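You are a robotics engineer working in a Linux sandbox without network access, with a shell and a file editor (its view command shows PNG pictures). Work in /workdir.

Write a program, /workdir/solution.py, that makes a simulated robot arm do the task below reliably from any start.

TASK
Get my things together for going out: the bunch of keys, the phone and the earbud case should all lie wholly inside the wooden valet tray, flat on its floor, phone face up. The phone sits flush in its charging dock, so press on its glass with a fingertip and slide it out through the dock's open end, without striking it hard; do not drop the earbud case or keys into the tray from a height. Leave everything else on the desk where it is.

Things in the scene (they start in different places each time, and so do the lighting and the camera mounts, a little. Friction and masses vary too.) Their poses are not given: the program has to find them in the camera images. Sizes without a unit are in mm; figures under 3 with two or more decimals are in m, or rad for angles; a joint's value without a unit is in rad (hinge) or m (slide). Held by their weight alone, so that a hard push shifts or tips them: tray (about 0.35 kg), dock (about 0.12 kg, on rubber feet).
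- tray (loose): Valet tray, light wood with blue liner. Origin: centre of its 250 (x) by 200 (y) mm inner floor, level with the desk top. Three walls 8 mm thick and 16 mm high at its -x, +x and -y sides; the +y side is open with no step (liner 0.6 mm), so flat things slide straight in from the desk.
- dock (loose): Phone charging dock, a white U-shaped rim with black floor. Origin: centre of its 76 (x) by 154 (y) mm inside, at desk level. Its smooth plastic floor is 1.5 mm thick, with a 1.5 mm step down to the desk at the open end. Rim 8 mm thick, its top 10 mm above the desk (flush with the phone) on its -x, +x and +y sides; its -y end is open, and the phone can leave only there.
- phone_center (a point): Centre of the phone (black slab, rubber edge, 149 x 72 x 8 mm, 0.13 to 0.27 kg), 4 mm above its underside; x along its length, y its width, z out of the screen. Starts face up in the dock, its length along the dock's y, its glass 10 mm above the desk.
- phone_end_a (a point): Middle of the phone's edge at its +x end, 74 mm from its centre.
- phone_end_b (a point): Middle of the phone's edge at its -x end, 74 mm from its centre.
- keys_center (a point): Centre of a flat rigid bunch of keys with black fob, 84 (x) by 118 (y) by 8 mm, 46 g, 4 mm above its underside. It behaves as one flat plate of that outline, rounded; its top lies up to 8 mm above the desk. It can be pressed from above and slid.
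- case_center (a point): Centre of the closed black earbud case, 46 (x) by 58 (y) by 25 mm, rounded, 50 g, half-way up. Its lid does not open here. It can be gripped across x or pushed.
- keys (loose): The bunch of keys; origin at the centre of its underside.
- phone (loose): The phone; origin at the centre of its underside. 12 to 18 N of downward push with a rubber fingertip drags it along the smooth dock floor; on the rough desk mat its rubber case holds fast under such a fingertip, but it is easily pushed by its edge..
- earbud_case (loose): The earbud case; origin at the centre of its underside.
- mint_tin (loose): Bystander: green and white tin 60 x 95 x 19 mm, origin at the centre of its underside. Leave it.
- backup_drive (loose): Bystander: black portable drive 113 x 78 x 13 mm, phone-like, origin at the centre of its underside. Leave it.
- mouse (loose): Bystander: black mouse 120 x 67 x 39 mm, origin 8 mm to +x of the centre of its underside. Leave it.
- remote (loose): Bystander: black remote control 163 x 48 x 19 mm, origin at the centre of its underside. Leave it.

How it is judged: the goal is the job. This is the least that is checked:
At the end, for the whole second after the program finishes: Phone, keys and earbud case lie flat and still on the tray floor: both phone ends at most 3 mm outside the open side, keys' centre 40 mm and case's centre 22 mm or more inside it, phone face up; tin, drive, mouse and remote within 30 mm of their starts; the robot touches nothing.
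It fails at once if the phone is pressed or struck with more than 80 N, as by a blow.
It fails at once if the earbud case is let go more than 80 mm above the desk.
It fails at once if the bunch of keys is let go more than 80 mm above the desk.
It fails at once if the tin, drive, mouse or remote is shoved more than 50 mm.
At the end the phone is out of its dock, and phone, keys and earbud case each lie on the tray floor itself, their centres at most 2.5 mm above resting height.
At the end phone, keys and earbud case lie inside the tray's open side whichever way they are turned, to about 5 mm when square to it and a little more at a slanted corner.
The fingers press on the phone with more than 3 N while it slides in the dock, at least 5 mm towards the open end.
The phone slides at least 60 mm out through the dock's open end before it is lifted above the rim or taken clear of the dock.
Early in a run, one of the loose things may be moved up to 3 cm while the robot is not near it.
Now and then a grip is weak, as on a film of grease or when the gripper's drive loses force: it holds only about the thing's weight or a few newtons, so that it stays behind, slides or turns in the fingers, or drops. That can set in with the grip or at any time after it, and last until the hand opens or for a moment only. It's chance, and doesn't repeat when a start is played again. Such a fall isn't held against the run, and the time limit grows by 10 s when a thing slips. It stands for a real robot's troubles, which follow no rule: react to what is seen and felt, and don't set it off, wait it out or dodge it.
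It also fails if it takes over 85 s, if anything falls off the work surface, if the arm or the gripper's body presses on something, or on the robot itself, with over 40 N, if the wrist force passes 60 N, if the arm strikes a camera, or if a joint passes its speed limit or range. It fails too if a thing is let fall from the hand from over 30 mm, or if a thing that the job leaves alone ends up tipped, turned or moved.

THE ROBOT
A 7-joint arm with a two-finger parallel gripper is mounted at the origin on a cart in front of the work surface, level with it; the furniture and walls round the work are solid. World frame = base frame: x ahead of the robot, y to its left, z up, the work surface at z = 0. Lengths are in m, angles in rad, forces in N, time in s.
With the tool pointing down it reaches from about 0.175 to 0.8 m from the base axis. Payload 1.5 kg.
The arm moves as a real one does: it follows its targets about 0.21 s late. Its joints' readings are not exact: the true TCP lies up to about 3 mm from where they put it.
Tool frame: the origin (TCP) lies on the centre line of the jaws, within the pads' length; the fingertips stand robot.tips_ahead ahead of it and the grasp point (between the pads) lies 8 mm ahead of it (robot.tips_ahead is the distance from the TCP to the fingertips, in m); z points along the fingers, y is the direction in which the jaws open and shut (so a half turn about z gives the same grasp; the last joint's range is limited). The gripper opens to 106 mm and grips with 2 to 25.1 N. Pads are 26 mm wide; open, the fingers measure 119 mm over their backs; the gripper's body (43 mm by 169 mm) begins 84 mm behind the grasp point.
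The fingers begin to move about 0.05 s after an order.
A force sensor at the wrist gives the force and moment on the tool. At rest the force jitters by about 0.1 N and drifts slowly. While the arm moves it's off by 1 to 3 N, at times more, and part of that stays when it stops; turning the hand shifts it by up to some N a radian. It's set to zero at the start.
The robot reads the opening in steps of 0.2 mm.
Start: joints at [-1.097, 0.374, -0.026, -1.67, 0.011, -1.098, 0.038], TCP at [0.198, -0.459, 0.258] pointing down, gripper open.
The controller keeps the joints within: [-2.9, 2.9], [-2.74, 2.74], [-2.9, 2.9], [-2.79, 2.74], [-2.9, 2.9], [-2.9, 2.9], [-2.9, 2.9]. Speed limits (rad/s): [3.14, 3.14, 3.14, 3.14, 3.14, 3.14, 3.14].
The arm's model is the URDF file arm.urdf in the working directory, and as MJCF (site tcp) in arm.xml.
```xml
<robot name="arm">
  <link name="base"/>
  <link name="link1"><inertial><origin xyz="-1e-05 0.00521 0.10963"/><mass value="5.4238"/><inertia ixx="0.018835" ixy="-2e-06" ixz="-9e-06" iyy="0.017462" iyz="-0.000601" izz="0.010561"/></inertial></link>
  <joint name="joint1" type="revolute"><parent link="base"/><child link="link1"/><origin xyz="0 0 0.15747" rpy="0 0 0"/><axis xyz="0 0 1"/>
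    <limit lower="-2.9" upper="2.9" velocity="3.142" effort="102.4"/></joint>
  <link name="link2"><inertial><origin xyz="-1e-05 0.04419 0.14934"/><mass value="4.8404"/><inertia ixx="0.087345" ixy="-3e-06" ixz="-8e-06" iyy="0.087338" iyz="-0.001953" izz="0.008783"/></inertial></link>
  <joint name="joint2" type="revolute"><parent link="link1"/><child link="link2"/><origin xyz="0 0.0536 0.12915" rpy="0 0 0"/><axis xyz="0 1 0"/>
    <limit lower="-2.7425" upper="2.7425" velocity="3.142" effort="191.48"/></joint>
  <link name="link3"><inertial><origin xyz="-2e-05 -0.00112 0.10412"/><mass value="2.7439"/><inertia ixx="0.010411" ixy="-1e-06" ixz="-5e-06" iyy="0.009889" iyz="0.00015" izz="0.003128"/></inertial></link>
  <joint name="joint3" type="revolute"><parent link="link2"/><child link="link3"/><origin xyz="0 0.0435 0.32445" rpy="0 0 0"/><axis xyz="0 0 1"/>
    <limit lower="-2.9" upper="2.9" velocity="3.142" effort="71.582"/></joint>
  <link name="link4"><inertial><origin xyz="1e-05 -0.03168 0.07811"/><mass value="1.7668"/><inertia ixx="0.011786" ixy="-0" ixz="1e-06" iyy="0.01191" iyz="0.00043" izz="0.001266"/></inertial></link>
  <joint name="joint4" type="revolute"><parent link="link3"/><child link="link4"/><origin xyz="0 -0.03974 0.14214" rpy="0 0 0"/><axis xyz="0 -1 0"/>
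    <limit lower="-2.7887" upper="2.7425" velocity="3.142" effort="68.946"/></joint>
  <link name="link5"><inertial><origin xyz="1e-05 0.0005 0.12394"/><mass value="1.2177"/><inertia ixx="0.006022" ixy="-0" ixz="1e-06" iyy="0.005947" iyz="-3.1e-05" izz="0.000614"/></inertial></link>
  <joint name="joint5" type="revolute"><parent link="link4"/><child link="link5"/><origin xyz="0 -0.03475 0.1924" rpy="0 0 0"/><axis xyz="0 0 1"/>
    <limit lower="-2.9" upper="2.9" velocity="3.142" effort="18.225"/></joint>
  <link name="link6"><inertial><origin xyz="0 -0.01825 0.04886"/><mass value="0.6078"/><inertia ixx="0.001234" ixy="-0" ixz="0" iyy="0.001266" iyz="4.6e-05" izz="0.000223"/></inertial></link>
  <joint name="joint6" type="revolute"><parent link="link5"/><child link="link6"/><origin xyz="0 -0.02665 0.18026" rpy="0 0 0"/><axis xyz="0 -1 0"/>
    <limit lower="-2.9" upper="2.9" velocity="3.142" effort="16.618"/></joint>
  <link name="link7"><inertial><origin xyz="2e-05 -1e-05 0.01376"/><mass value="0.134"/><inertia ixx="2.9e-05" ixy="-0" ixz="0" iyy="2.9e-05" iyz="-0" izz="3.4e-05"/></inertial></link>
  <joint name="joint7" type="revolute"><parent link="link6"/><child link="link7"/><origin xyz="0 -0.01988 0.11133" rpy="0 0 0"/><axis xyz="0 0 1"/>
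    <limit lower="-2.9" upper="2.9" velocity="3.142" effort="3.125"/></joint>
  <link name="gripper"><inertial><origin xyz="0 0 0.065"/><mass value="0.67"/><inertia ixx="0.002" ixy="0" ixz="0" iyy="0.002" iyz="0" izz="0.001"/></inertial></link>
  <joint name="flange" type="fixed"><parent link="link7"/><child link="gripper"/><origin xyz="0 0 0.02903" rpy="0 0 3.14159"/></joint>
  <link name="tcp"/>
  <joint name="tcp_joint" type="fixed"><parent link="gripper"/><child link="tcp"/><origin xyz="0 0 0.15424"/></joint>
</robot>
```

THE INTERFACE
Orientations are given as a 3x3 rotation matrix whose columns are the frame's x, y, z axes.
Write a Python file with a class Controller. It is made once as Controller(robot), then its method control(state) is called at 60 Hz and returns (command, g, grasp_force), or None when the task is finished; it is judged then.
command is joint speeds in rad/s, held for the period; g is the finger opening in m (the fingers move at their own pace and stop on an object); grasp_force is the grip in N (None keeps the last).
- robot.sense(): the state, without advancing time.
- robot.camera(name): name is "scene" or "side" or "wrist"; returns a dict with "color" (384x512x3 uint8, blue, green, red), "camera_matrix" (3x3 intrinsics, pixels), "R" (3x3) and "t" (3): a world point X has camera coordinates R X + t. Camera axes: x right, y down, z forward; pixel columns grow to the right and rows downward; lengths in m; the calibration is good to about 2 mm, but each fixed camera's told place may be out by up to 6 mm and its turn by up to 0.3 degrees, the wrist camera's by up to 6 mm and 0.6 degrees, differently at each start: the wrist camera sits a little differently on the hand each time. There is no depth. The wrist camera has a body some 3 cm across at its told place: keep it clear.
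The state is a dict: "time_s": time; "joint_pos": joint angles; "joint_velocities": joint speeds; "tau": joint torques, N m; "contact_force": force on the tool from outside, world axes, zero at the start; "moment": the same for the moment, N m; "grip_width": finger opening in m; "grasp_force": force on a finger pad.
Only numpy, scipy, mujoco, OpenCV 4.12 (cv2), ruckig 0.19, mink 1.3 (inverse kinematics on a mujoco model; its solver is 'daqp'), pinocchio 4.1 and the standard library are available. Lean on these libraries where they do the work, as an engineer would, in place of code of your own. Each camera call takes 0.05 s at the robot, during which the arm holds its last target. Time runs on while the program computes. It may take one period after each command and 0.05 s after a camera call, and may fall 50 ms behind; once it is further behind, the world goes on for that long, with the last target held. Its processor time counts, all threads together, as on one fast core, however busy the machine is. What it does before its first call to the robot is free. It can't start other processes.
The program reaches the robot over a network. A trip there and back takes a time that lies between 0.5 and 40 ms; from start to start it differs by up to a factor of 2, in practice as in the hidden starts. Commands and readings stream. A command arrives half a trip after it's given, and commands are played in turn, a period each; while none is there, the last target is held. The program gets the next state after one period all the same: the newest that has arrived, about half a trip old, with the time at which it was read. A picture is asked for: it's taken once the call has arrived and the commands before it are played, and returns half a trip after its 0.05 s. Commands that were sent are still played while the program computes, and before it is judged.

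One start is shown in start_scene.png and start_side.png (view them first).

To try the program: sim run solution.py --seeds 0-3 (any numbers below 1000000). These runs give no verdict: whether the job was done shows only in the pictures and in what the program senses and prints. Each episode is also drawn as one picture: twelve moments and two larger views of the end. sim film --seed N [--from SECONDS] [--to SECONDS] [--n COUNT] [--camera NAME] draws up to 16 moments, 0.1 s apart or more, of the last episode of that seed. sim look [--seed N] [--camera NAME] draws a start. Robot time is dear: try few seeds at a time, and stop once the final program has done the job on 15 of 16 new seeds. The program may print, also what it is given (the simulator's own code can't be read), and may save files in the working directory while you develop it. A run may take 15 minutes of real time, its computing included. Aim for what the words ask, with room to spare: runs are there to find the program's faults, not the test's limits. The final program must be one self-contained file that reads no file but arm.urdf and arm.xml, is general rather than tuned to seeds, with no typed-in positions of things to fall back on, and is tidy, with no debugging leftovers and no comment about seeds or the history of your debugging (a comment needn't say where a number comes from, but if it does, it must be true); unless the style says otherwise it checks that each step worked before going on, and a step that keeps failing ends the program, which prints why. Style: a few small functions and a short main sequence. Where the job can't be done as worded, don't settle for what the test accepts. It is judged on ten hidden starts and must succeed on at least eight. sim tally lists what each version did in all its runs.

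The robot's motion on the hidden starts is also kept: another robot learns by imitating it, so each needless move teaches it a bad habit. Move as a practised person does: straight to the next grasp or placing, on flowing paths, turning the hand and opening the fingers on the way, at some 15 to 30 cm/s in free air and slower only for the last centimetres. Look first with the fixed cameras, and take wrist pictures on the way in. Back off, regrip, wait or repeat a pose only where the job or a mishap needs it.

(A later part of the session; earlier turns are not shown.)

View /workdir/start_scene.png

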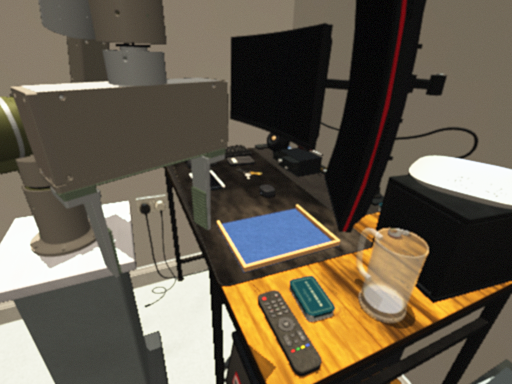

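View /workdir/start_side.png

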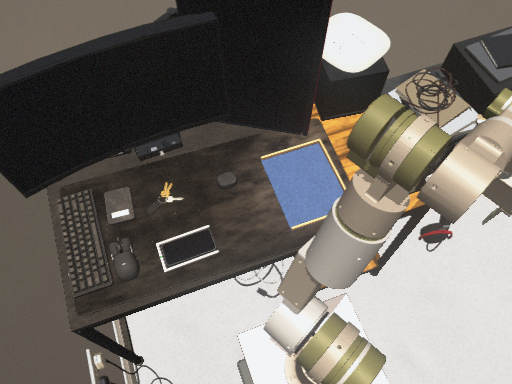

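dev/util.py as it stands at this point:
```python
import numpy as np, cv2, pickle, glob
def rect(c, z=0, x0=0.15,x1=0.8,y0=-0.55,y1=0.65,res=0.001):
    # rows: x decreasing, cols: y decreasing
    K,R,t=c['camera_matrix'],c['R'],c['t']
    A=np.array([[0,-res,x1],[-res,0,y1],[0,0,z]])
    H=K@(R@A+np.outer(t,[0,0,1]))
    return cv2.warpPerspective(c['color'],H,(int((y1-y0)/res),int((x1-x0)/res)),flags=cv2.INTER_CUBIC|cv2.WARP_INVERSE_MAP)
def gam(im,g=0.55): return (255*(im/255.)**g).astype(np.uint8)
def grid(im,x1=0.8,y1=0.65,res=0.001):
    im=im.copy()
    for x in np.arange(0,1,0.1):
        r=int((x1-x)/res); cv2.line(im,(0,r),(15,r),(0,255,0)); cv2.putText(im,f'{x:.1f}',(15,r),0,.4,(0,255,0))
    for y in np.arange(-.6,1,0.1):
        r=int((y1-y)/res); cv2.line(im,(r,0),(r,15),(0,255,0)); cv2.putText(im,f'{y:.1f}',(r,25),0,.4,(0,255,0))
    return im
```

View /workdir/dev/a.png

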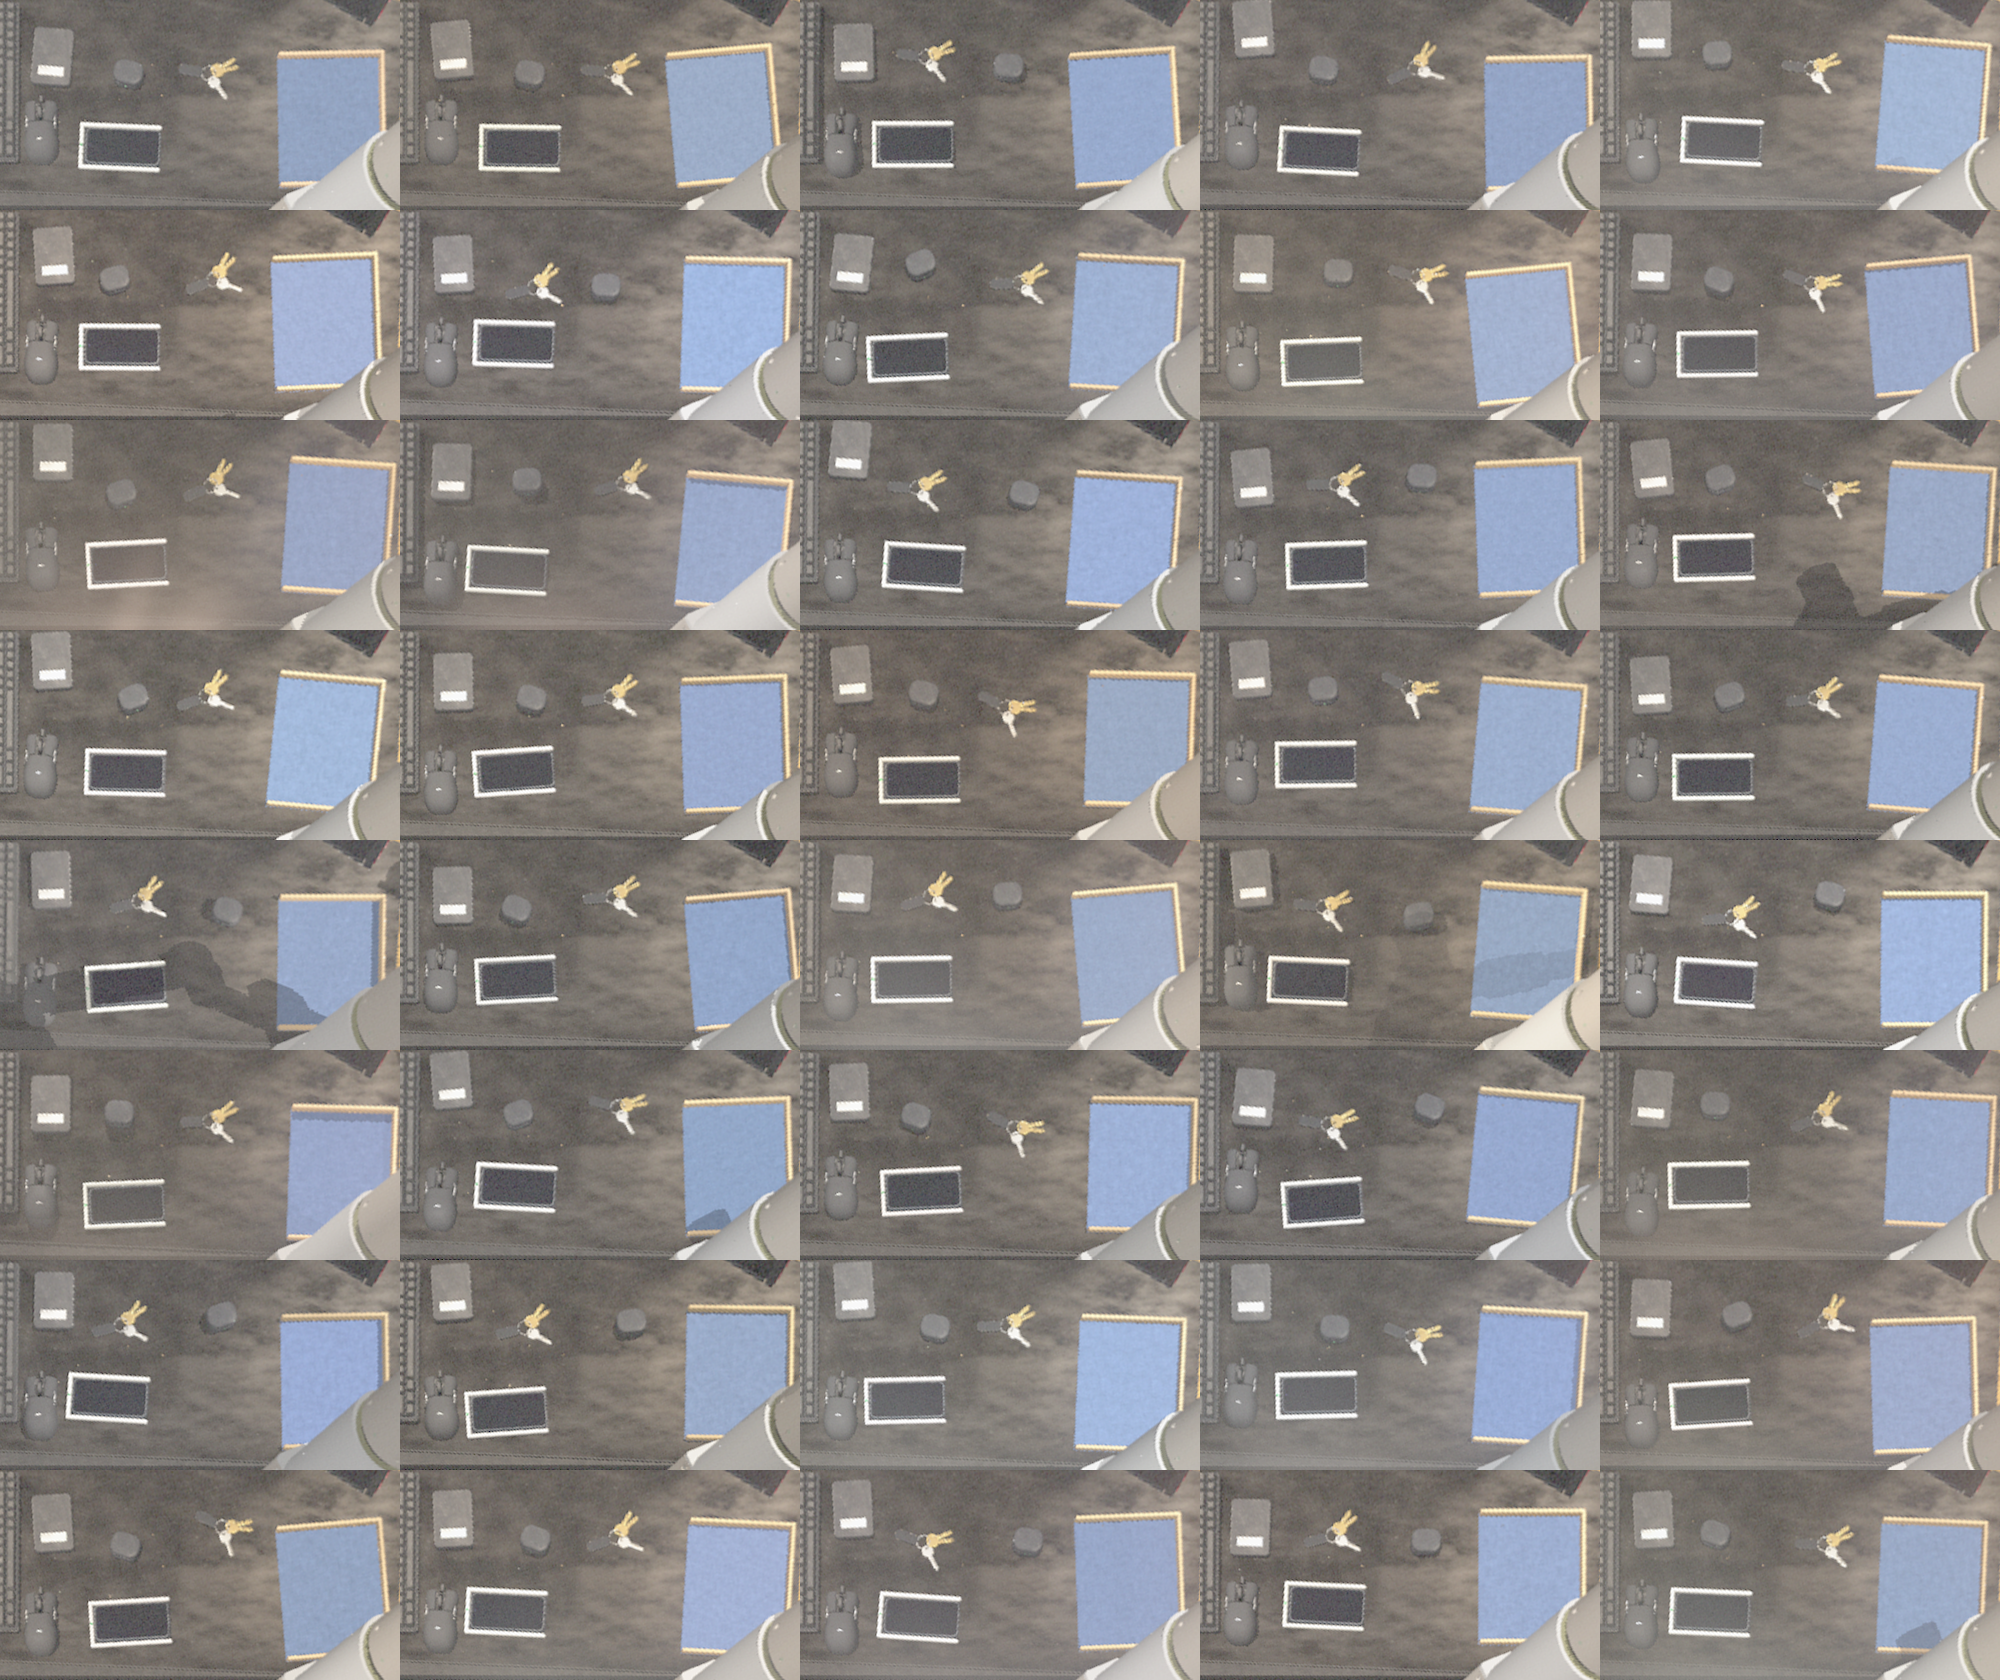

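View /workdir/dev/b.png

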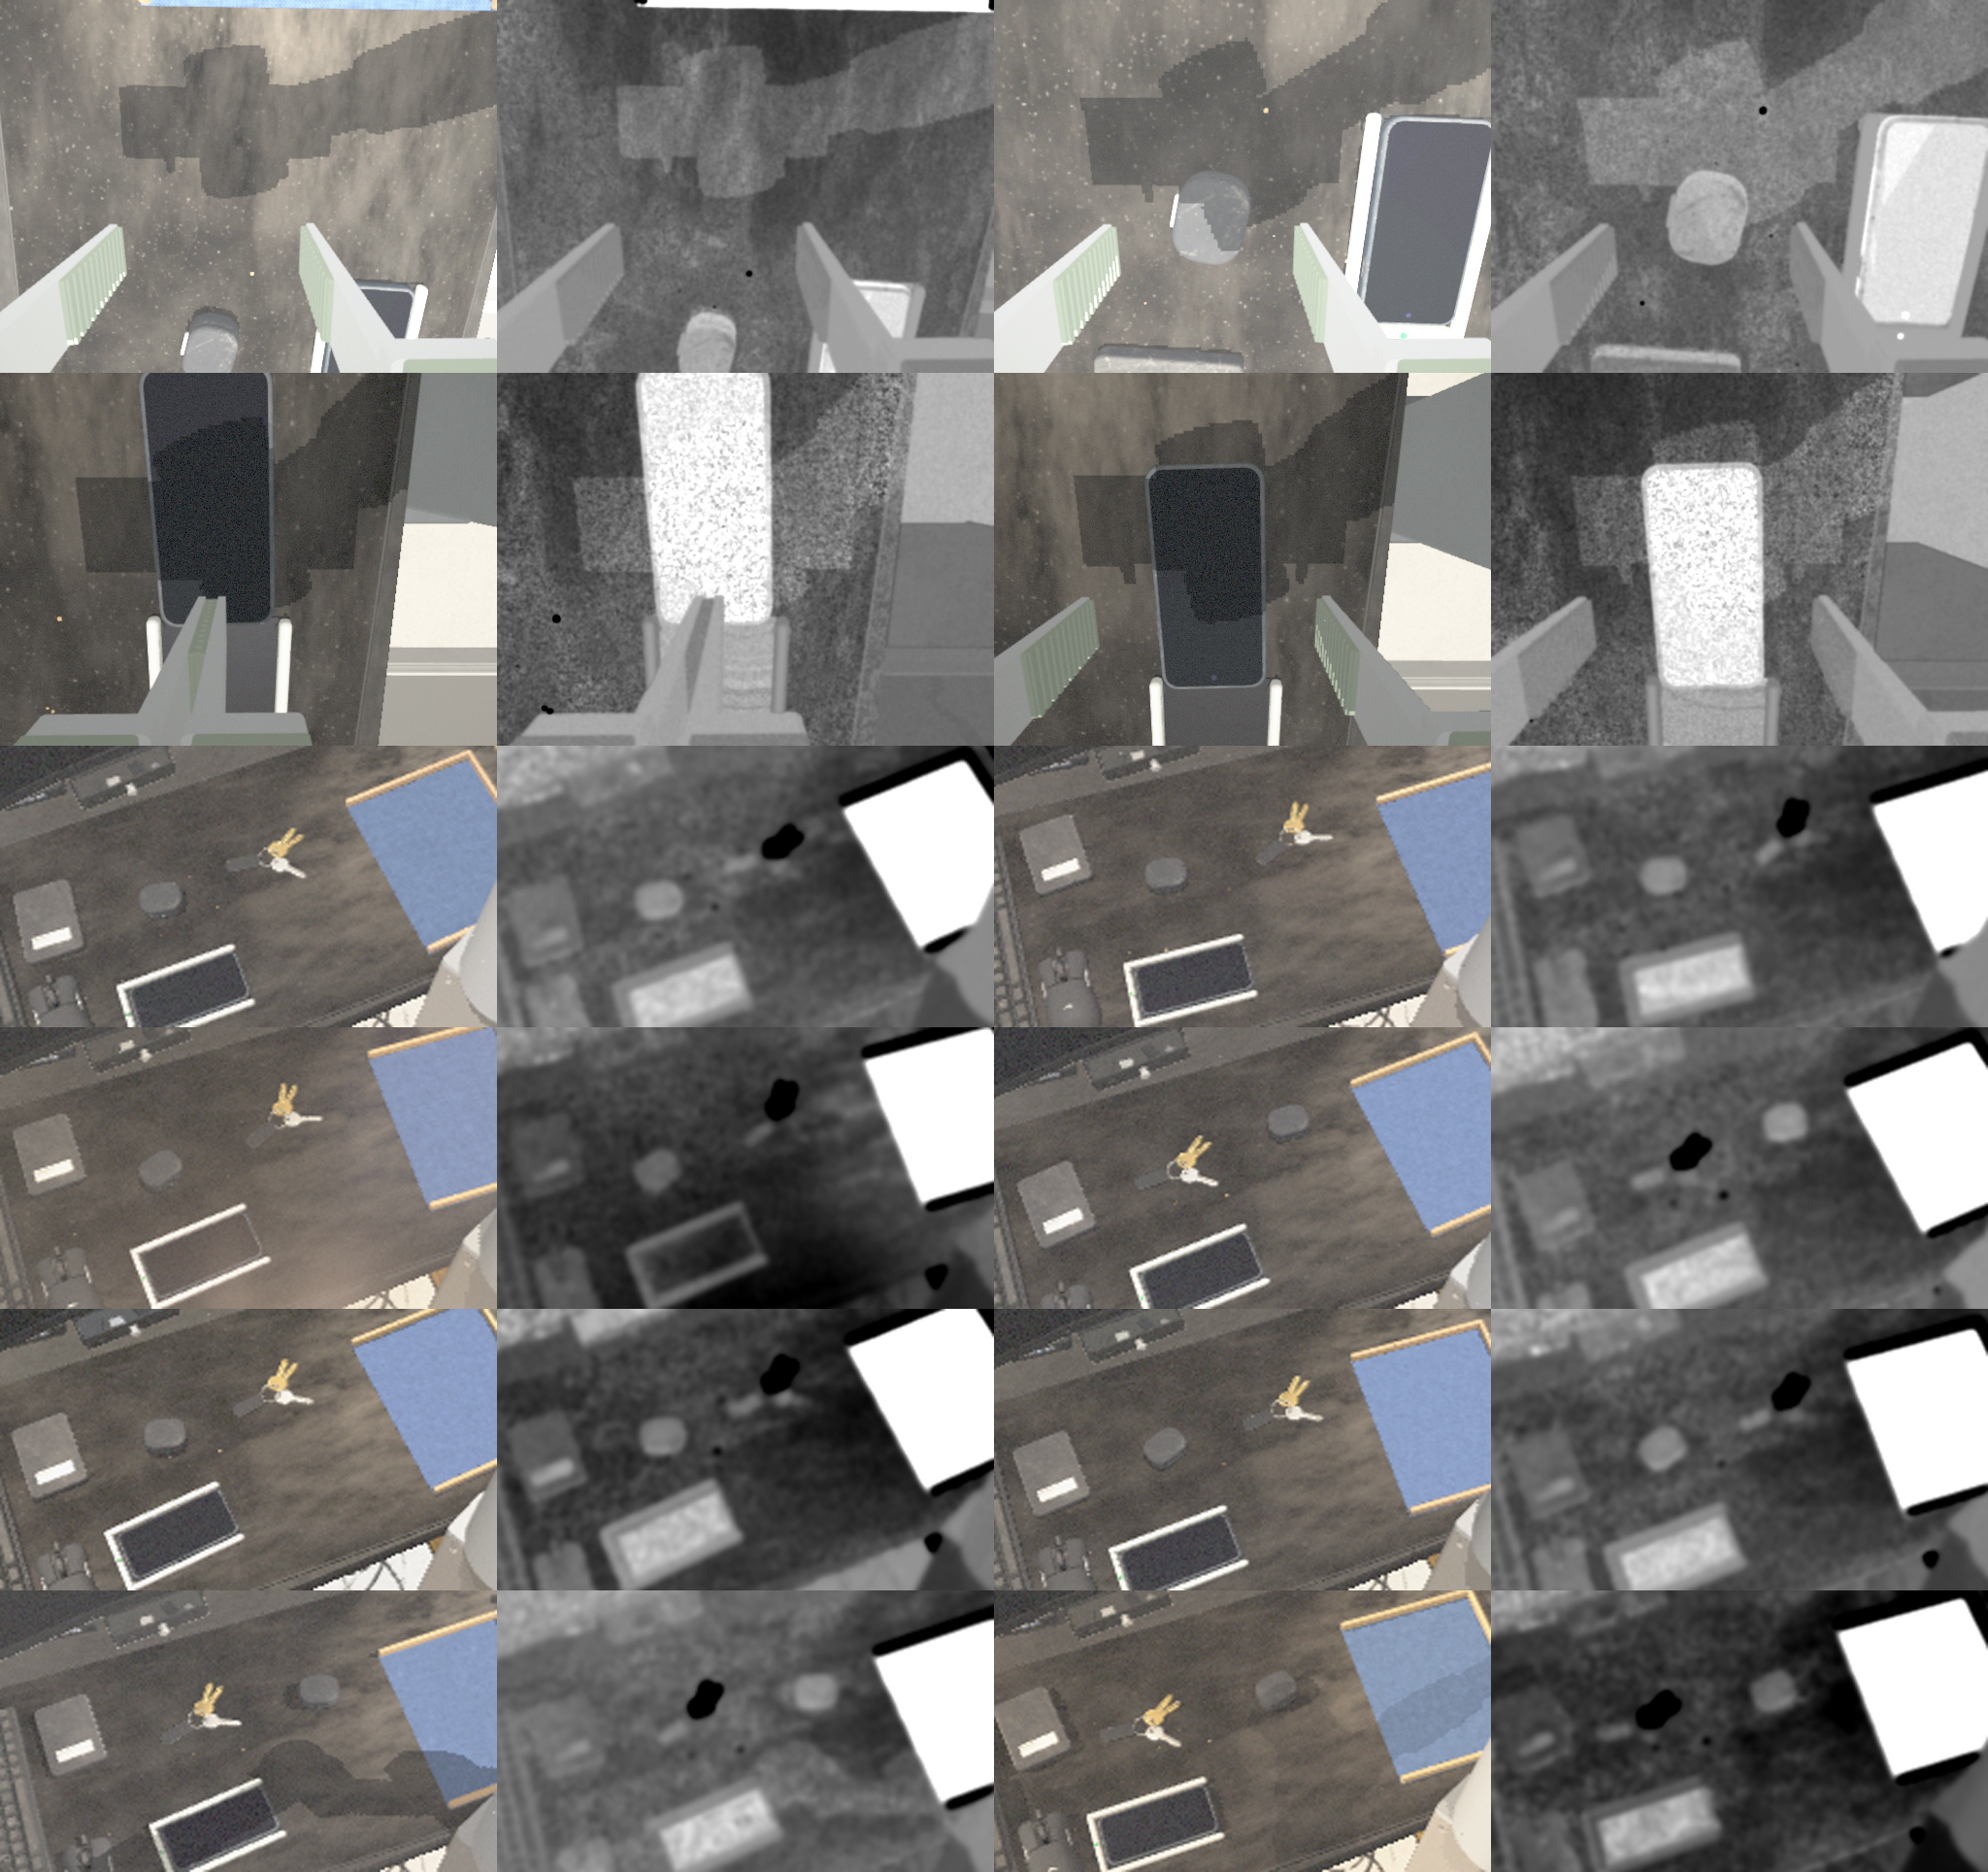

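```bash
cd /workdir/dev; cat > an2.py <<'E'
from util import *
import mujoco, mink
from scipy.optimize import least_squares
np.set_printoptions(precision=2,suppress=True,linewidth=200)
log,pics=pickle.load(open('trial0.pkl','rb'))
P={c['tag']:c for c in pics if c['name']=='wrist'}
K=P['start']['camera_matrix']
cfg=mink.Configuration(mujoco.MjModel.from_xml_path('../arm.xml'))
c=P['keys_still'];cfg.update(c['after']['joint_pos']); T=cfg.get_transform_frame_to_world('tcp','site').as_matrix()
Rm=c['R']@T[:3,:3]; tm=c['R']@T[:3,3]+c['t']; print(Rm,tm*1000)
def green(im):
    L=np.log(cv2.GaussianBlur(im.astype(np.float32),(0,0),1.5)+4); return L[...,1]-(L[...,0]+L[...,2])/2
ims=[];hulls=[]
for s in range(40):
    im=cv2.imread(f'../looks/wrist_{s}.png'); g=green(im)
    m=(g>0.09).astype(np.uint8); m=cv2.morphologyEx(m,cv2.MORPH_OPEN,np.ones((3,3)))
    v=cv2.cvtColor(np.clip(g*1000+50,0,255).astype(np.uint8),cv2.COLOR_GRAY2BGR)
    cs,_=cv2.findContours(m,cv2.RETR_EXTERNAL,cv2.CHAIN_APPROX_NONE); cv2.drawContours(v,cs,-1,(0,0,255),1)
    ims.append(v[200:,:420])
cv2.imwrite('a.png',np.vstack([np.hstack(ims[i:i+5]) for i in range(0,40,5)]))
def back(u,y):
    C=-Rm.T@tm; d=Rm.T@np.linalg.solve(K,[*u,1]); return (C+d*(y-C[1])/d[1])*1000
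for u in [(102.5,233.3),(107.6,280.5),(33,290),(47,353)]: print(back(u,-.053),back(u,.053))
for u in [(332.5,233),(330.5,281),(367,286),(361,350)]: print(back(u,-.053),back(u,.053))
a=rect(P['keys_still'],z=.004+.002,x0=.5,x1=.66,y0=-.03,y1=.13,res=.0002)
b=rect(P['case_still'],z=.02,x0=.49,x1=.65,y0=.13,y1=.29,res=.0002)
cv2.imwrite('b.png',np.hstack([a,b]))
E
python an2.py
```

View /workdir/dev/a.png

View /workdir/dev/b.png

```text
[[ 0.    1.    0.  ]
 [-0.97  0.   -0.24]
 [-0.24 -0.    0.97]] [-18.64  31.65 145.67]
[  7.9  -53.    18.88] [  94.01   53.   -206.36]
[-16.37 -53.    18.59] [ 105.6    53.   -206.22]
[  8.36 -53.   -33.27] [  93.79   53.   -181.45]
[-16.59 -53.   -31.79] [ 105.71   53.   -182.16]
[ 180.92  -53.   -434.82] [11.37 53.   10.33]
[ 228.26  -53.   -431.59] [-11.24  53.     8.79]
[ 178.46  -53.   -333.56] [ 12.55  53.   -38.03]
[ 226.86  -53.   -334.28] [-10.57  53.   -37.69]
```

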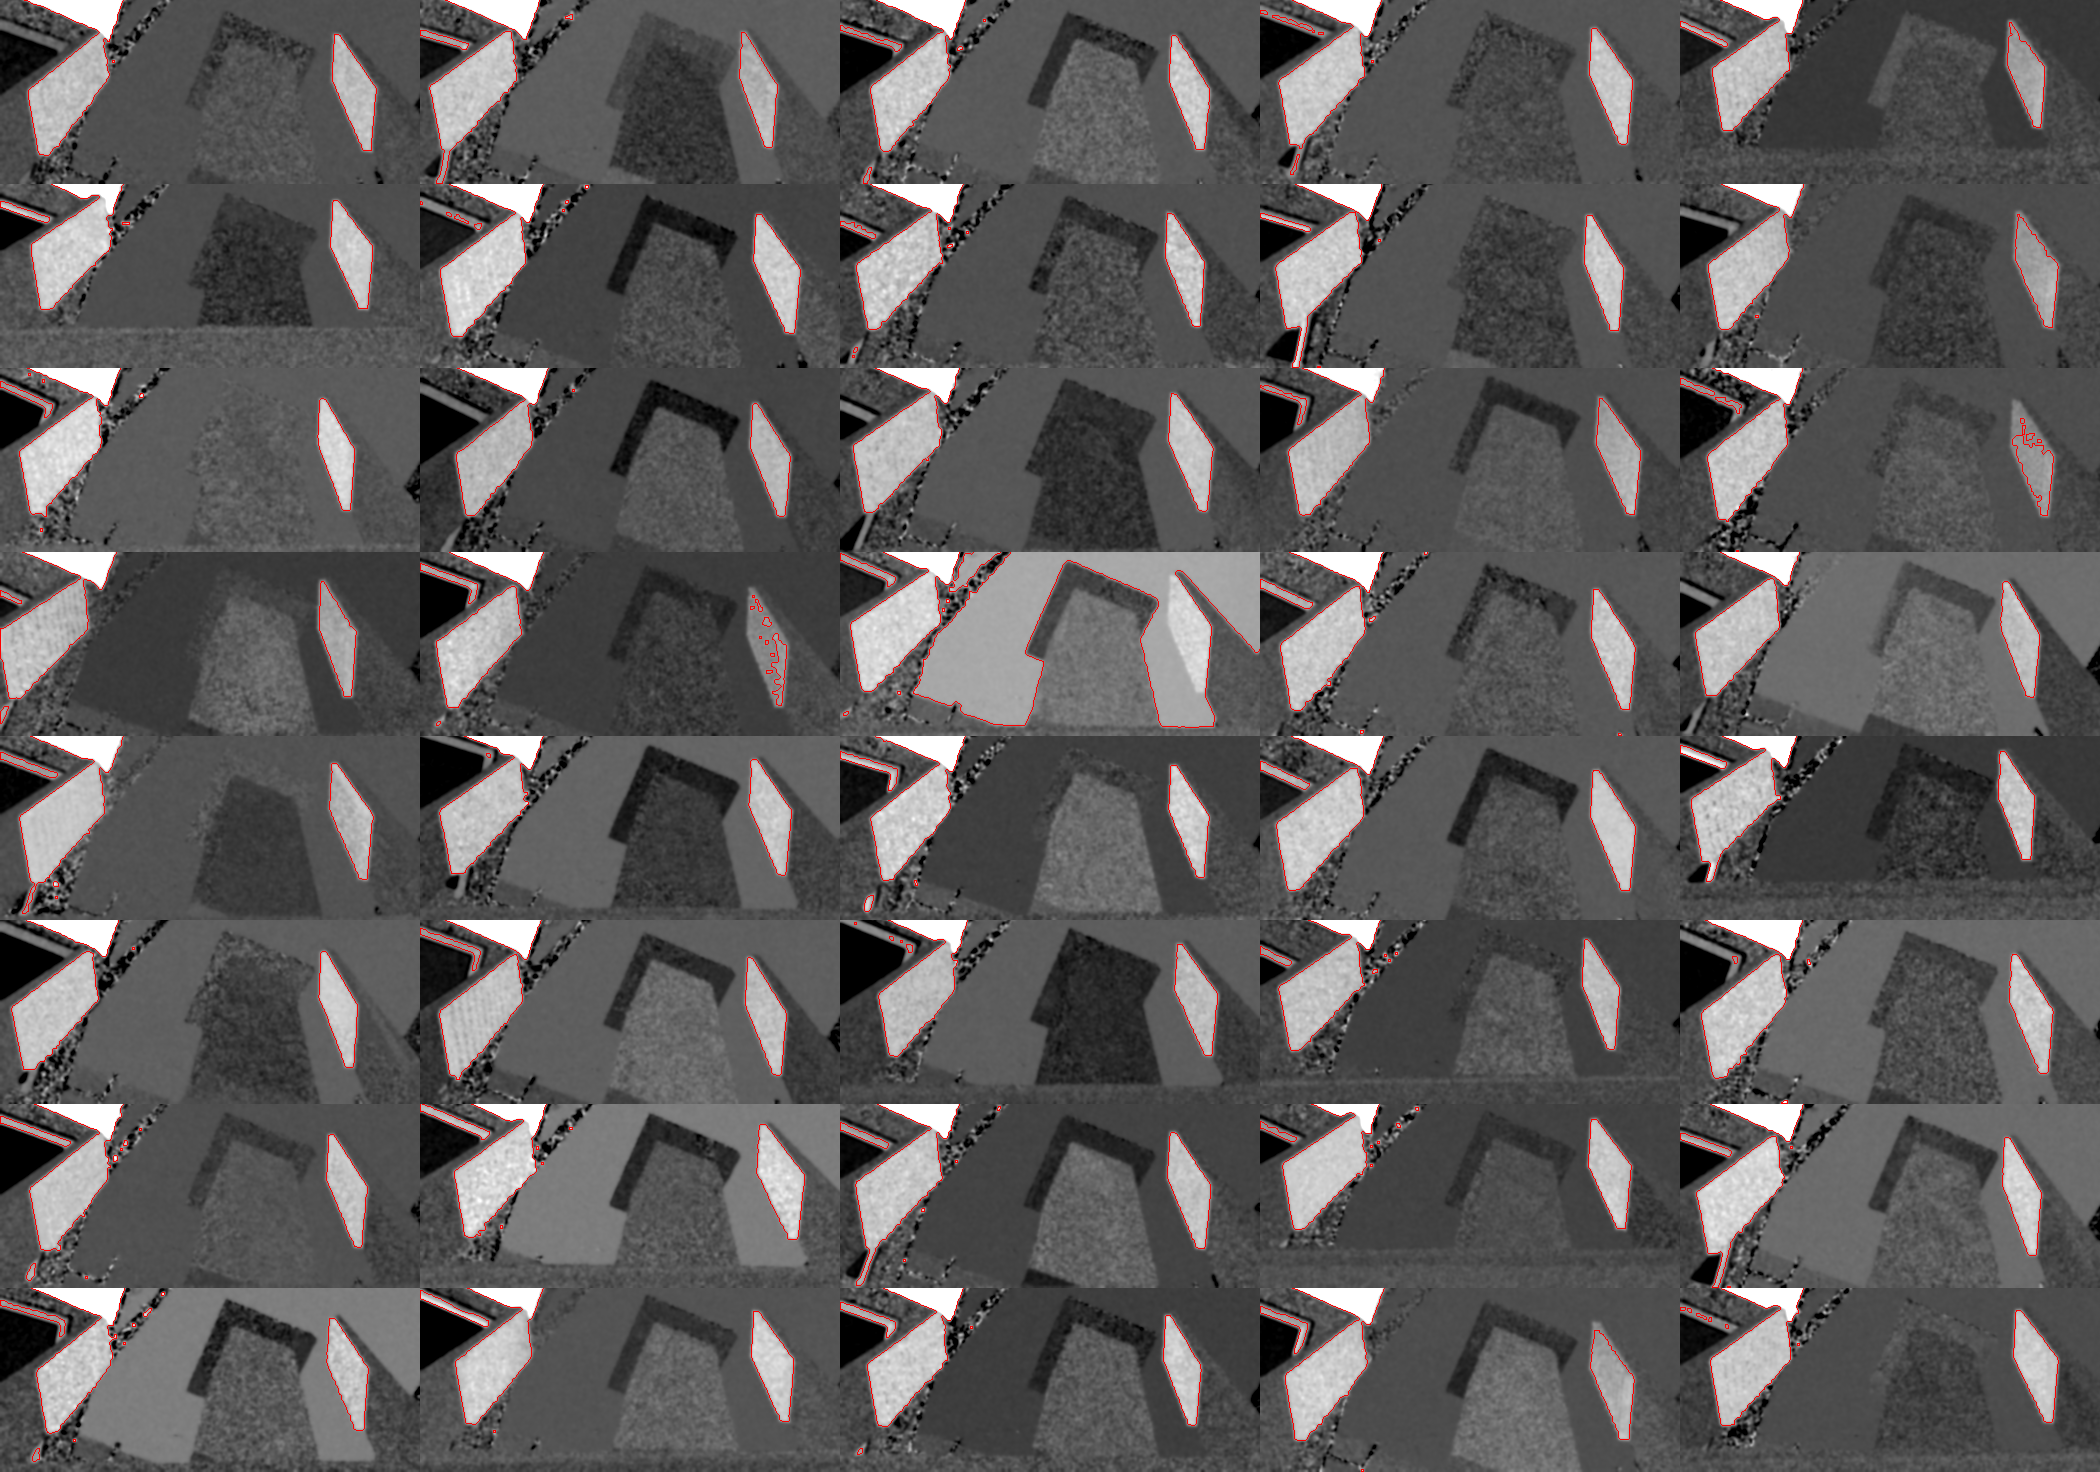

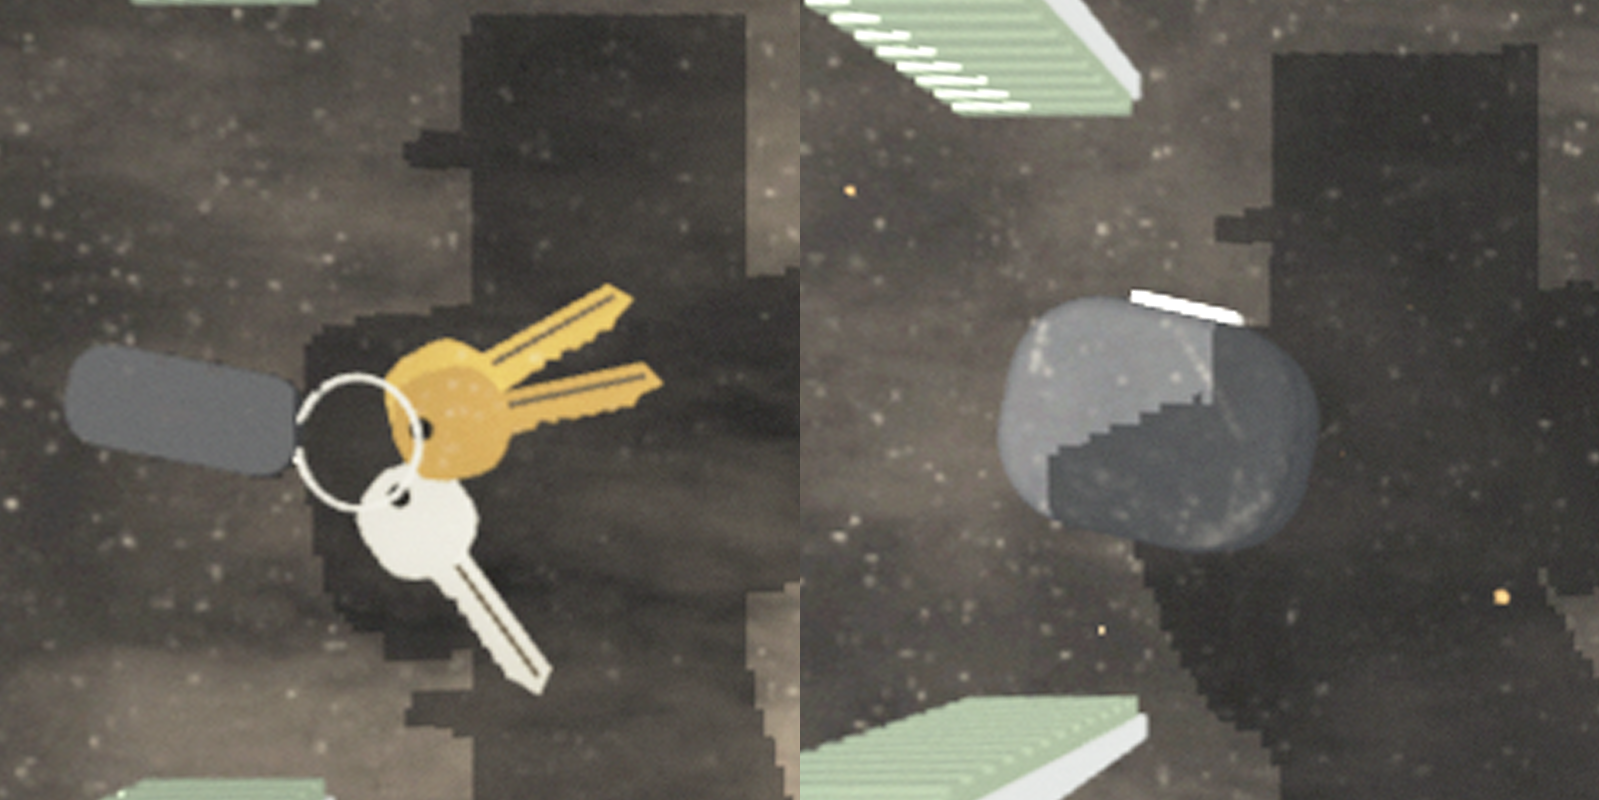

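```bash
cd /workdir/dev; cat > an3.py <<'E'
from util import *
import mujoco, mink
from scipy.optimize import minimize
from scipy.ndimage import map_coordinates
np.set_printoptions(precision=3,suppress=True,linewidth=200)
d=pickle.load(open(sorted(glob.glob('probe*.pkl'))[0],'rb'))
Pm=lambda c:c['camera_matrix']@np.c_[c['R'],c['t']]
for n,a,b in [('main BR',(426,238),(1632,283)),('main BL',(30,420),(1470,238)),('main TR',(388,36),(1655,35)),('main TL',(-90,240),(1467,76)),('port BR',(583,258),(1706,457)),('port BL',(400,245),(1668,350))]:
    X=cv2.triangulatePoints(Pm(d['side']),Pm(d['scene']),np.array(a)/2.,(np.array(b)-[1024,0])/2.); print(n,(X[:3]/X[3]).ravel())
# keys
pts=dict(fob0=(65,395),fob1=(295,432),h1=(445,398),h2=(450,422),h3=(417,520),b1a=(490,368),b1b=(622,295),b2a=(510,408),b2b=(652,379),b3a=(452,562),b3b=(538,682),t1=(610,283),t2=(662,382),t3=(540,695))
a=np.radians(-9.1); R=np.array([[np.cos(a),-np.sin(a)],[np.sin(a),np.cos(a)]])
L={k:np.array([-v[1],-v[0]])*.2@R for k,v in pts.items()}; A=np.array(list(L.values())); c=(A.max(0)+A.min(0))/2; print(A.max(0)-A.min(0))
for k in L: print(k,(L[k]-c).round(1))
log,pics=pickle.load(open('trial0.pkl','rb'))
print('q range',np.array([l['joint_pos'] for l in log]).min(0),np.array([l['joint_pos'] for l in log]).max(0))
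P={c['tag']:c for c in pics if c['name']=='wrist'}
K=P['start']['camera_matrix']
cfg=mink.Configuration(mujoco.MjModel.from_xml_path('../arm.xml'))
c=P['keys_still'];cfg.update(c['after']['joint_pos']); T=cfg.get_transform_frame_to_world('tcp','site').as_matrix()
Rm=c['R']@T[:3,:3]; tm=(c['R']@T[:3,3]+c['t'])*1000
def proj(X,dt,roll):
    Y=(X@cv2.Rodrigues(np.array([0,0,roll/200.]))[0].T+dt)@Rm.T+tm; p=Y@K.T; return p[:,:2]/p[:,2:]
def score(g,p,geo):
    a,z0,th=geo; S=[]
    for s in(-1,1):
        B=np.array([[x,s*y,z] for x in(-a,a) for y in(53,53+th) for z in(z0,19)])
        uv=proj(B,p[:3],p[3]); h=cv2.convexHull(uv.astype(np.float32))[:,0]; h2=np.roll(h,-1,0)
        for u,v in zip(h,h2):
            e=v-u;l=np.linalg.norm(e); n=np.array([e[1],-e[0]])/l; q=u+np.linspace(.05,.95,12)[:,None]*e
            f=lambda q:map_coordinates(g,q[:,::-1].T,order=1,mode='nearest')
            S.append(np.tanh((f(q-1.5*n)-f(q+1.5*n))/.1).mean()*l)
    return sum(S)/600
out=[]
for s in range(40):
    im=cv2.imread(f'../looks/wrist_{s}.png'); L=np.log(cv2.GaussianBlur(im.astype(np.float32),(0,0),1.)+4); g=L[...,1]-(L[...,0]+L[...,2])/2
    gb=cv2.GaussianBlur(g,(0,0),2)
    p=max(([x,y,z,0] for x in range(-8,9,4) for y in range(-8,9,2) for z in (-6,-2,2,6)),key=lambda p:score(gb,np.array(p,float),(12,-33,3)))
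    x0=np.r_[p,12,-33,3.]
    r=minimize(lambda x:-score(g,x[:4],x[4:]),x0,method='Nelder-Mead',options=dict(initial_simplex=np.r_[[x0],x0+np.eye(7)*1.5],xatol=.05,fatol=1e-4))
    out.append(np.r_[r.x,r.fun]); print(s,out[-1])
print(np.median(out,0),np.mean(out,0),np.std(out,0))
E
python an3.py
```

```text
main BR [ 0.7   -0.017  0.17 ]
main BL [0.656 0.57  0.156]
main TR [ 0.725 -0.012  0.508]
main TL [0.663 0.525 0.5  ]
port BR [ 0.661 -0.269  0.013]
port BL [ 0.802 -0.002  0.038]
[ 83.577 117.486]
fob0 [ 2.4 58.7]
fob1 [ 2.4 12.2]
h1 [ 13.9 -16.4]
h2 [  9.3 -18.1]
h3 [-11.1 -14.7]
b1a [ 21.2 -24.3]
b1b [ 39.8 -48.1]
b2a [ 13.9 -29.5]
b2b [ 24.2 -56.7]
b3a [-18.3 -23. ]
b3b [-39.3 -43.7]
t1 [ 41.8 -45.3]
t2 [ 23.9 -58.7]
t3 [-41.8 -44.6]
q range [-1.097  0.302 -0.028 -2.058  0.008 -1.098  0.038] [ 0.653  0.847 -0.021 -1.529  0.038 -0.44   2.184]
0 [ -2.755   1.59   -3.046  -2.163  12.224 -31.52    2.904  -0.66 ]
1 [ -1.783  -4.276  -1.85   -1.544  12.264 -31.934   2.805  -0.663]
2 [ -3.334   0.811  -0.392   0.619  12.621 -32.894   1.926  -0.68 ]
3 [  0.704  -0.163  -3.994  -1.788  12.074 -30.636   3.173  -0.683]
4 [  1.627  -0.248   2.607  -2.195  12.123 -30.579   3.094  -0.601]
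5 [  4.921   1.151   0.295  -0.261  12.144 -30.461   2.963  -0.637]
6 [  0.208   1.506  -5.681  -2.015  12.144 -31.207   3.057  -0.76 ]
7 [  0.976  -1.474  -2.544  -0.695  12.845 -33.966   1.35   -0.705]
8 [ -0.835  -2.231  -2.464   0.732  12.313 -31.809   2.709  -0.698]
9 [  0.492   2.116  -3.369  -1.022  12.211 -30.988   2.797  -0.615]
10 [ -2.92   -4.053   2.166  -1.83   12.287 -32.128   2.852  -0.707]
11 [ -4.415   1.39    1.405   0.114  12.109 -31.392   3.129  -0.65 ]
12 [  2.424  -0.62   -4.084   0.013  12.063 -32.379   3.047  -0.689]
13 [  0.322   2.744  -4.025  -0.311  12.285 -31.147   2.779  -0.641]
14 [ -1.782   1.238  -2.226  -0.92   12.442 -32.536   2.263  -0.597]
15 [  1.489  -5.702  -5.238  -0.414  12.083 -31.125   3.016  -0.619]
16 [ -2.406  -1.129  -4.013  -0.044  12.418 -32.415   2.389  -0.605]
17 [  4.273  -1.12   -3.99    0.385  12.47  -33.095   2.459  -0.634]
18 [ -3.054   0.695  -4.468   0.624  12.126 -31.745   3.084  -0.708]
19 [ -0.801  -3.201  -0.769   0.92   12.257 -32.12    2.78   -0.685]
20 [  0.885   0.074  -4.008  -1.905  12.558 -31.83    2.426  -0.655]
21 [  2.411  -0.041  -2.439  -0.469  12.237 -31.826   2.828  -0.666]
22 [ -1.434   0.639   1.367  -1.611  12.446 -32.785   2.364  -0.716]
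23 [ -1.092   0.292  -5.156   0.45   12.154 -31.836   3.145  -0.711]
24 [  5.142  -4.898   0.703  -1.376  11.936 -31.225   3.129  -0.688]
25 [ -2.084  -4.041  -1.273  -1.73   12.288 -32.186   2.83   -0.713]
26 [ -3.873  -1.403  -2.251  -0.12   12.407 -32.381   2.686  -0.71 ]
27 [  0.717   3.255   0.818  -0.969  12.112 -31.001   3.023  -0.631]
28 [  3.328  -2.735   1.868  -0.533  12.335 -32.698   2.556  -0.666]
29 [ -3.006   0.266  -3.079  -2.511  12.187 -32.154   3.069  -0.702]
30 [ -2.828  -0.152   2.635  -1.556  12.035 -32.709   3.199  -0.647]
31 [  4.144   4.5    -0.767   1.646  12.775 -34.573   1.57   -0.618]
32 [  1.222  -0.968  -4.231   0.548  12.047 -31.1     2.986  -0.728]
33 [  6.214  -0.149  -0.382  -0.41   12.156 -31.613   2.932  -0.684]
34 [ -3.11   -2.63   -0.82   -0.469  12.149 -32.305   2.861  -0.693]
35 [ -2.827   1.147   3.683  -0.911  12.444 -33.625   2.342  -0.604]
36 [  0.963   1.84    0.701  -2.026  12.098 -30.202   3.136  -0.643]
37 [ -0.985  -1.71    2.4    -0.549  12.366 -31.644   2.68   -0.696]
38 [ -2.403   0.794  -3.284   0.036  12.135 -30.819   3.158  -0.642]
39 [  3.024   2.471  -1.247  -1.382  12.535 -32.962   2.109  -0.691]
[ -0.297  -0.095  -2.038  -0.541  12.231 -31.833   2.841  -0.673] [ -0.056  -0.361  -1.511  -0.691  12.273 -31.939   2.74   -0.669] [2.741 2.284 2.524 1.006 0.201 0.948 0.429 0.039]
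```

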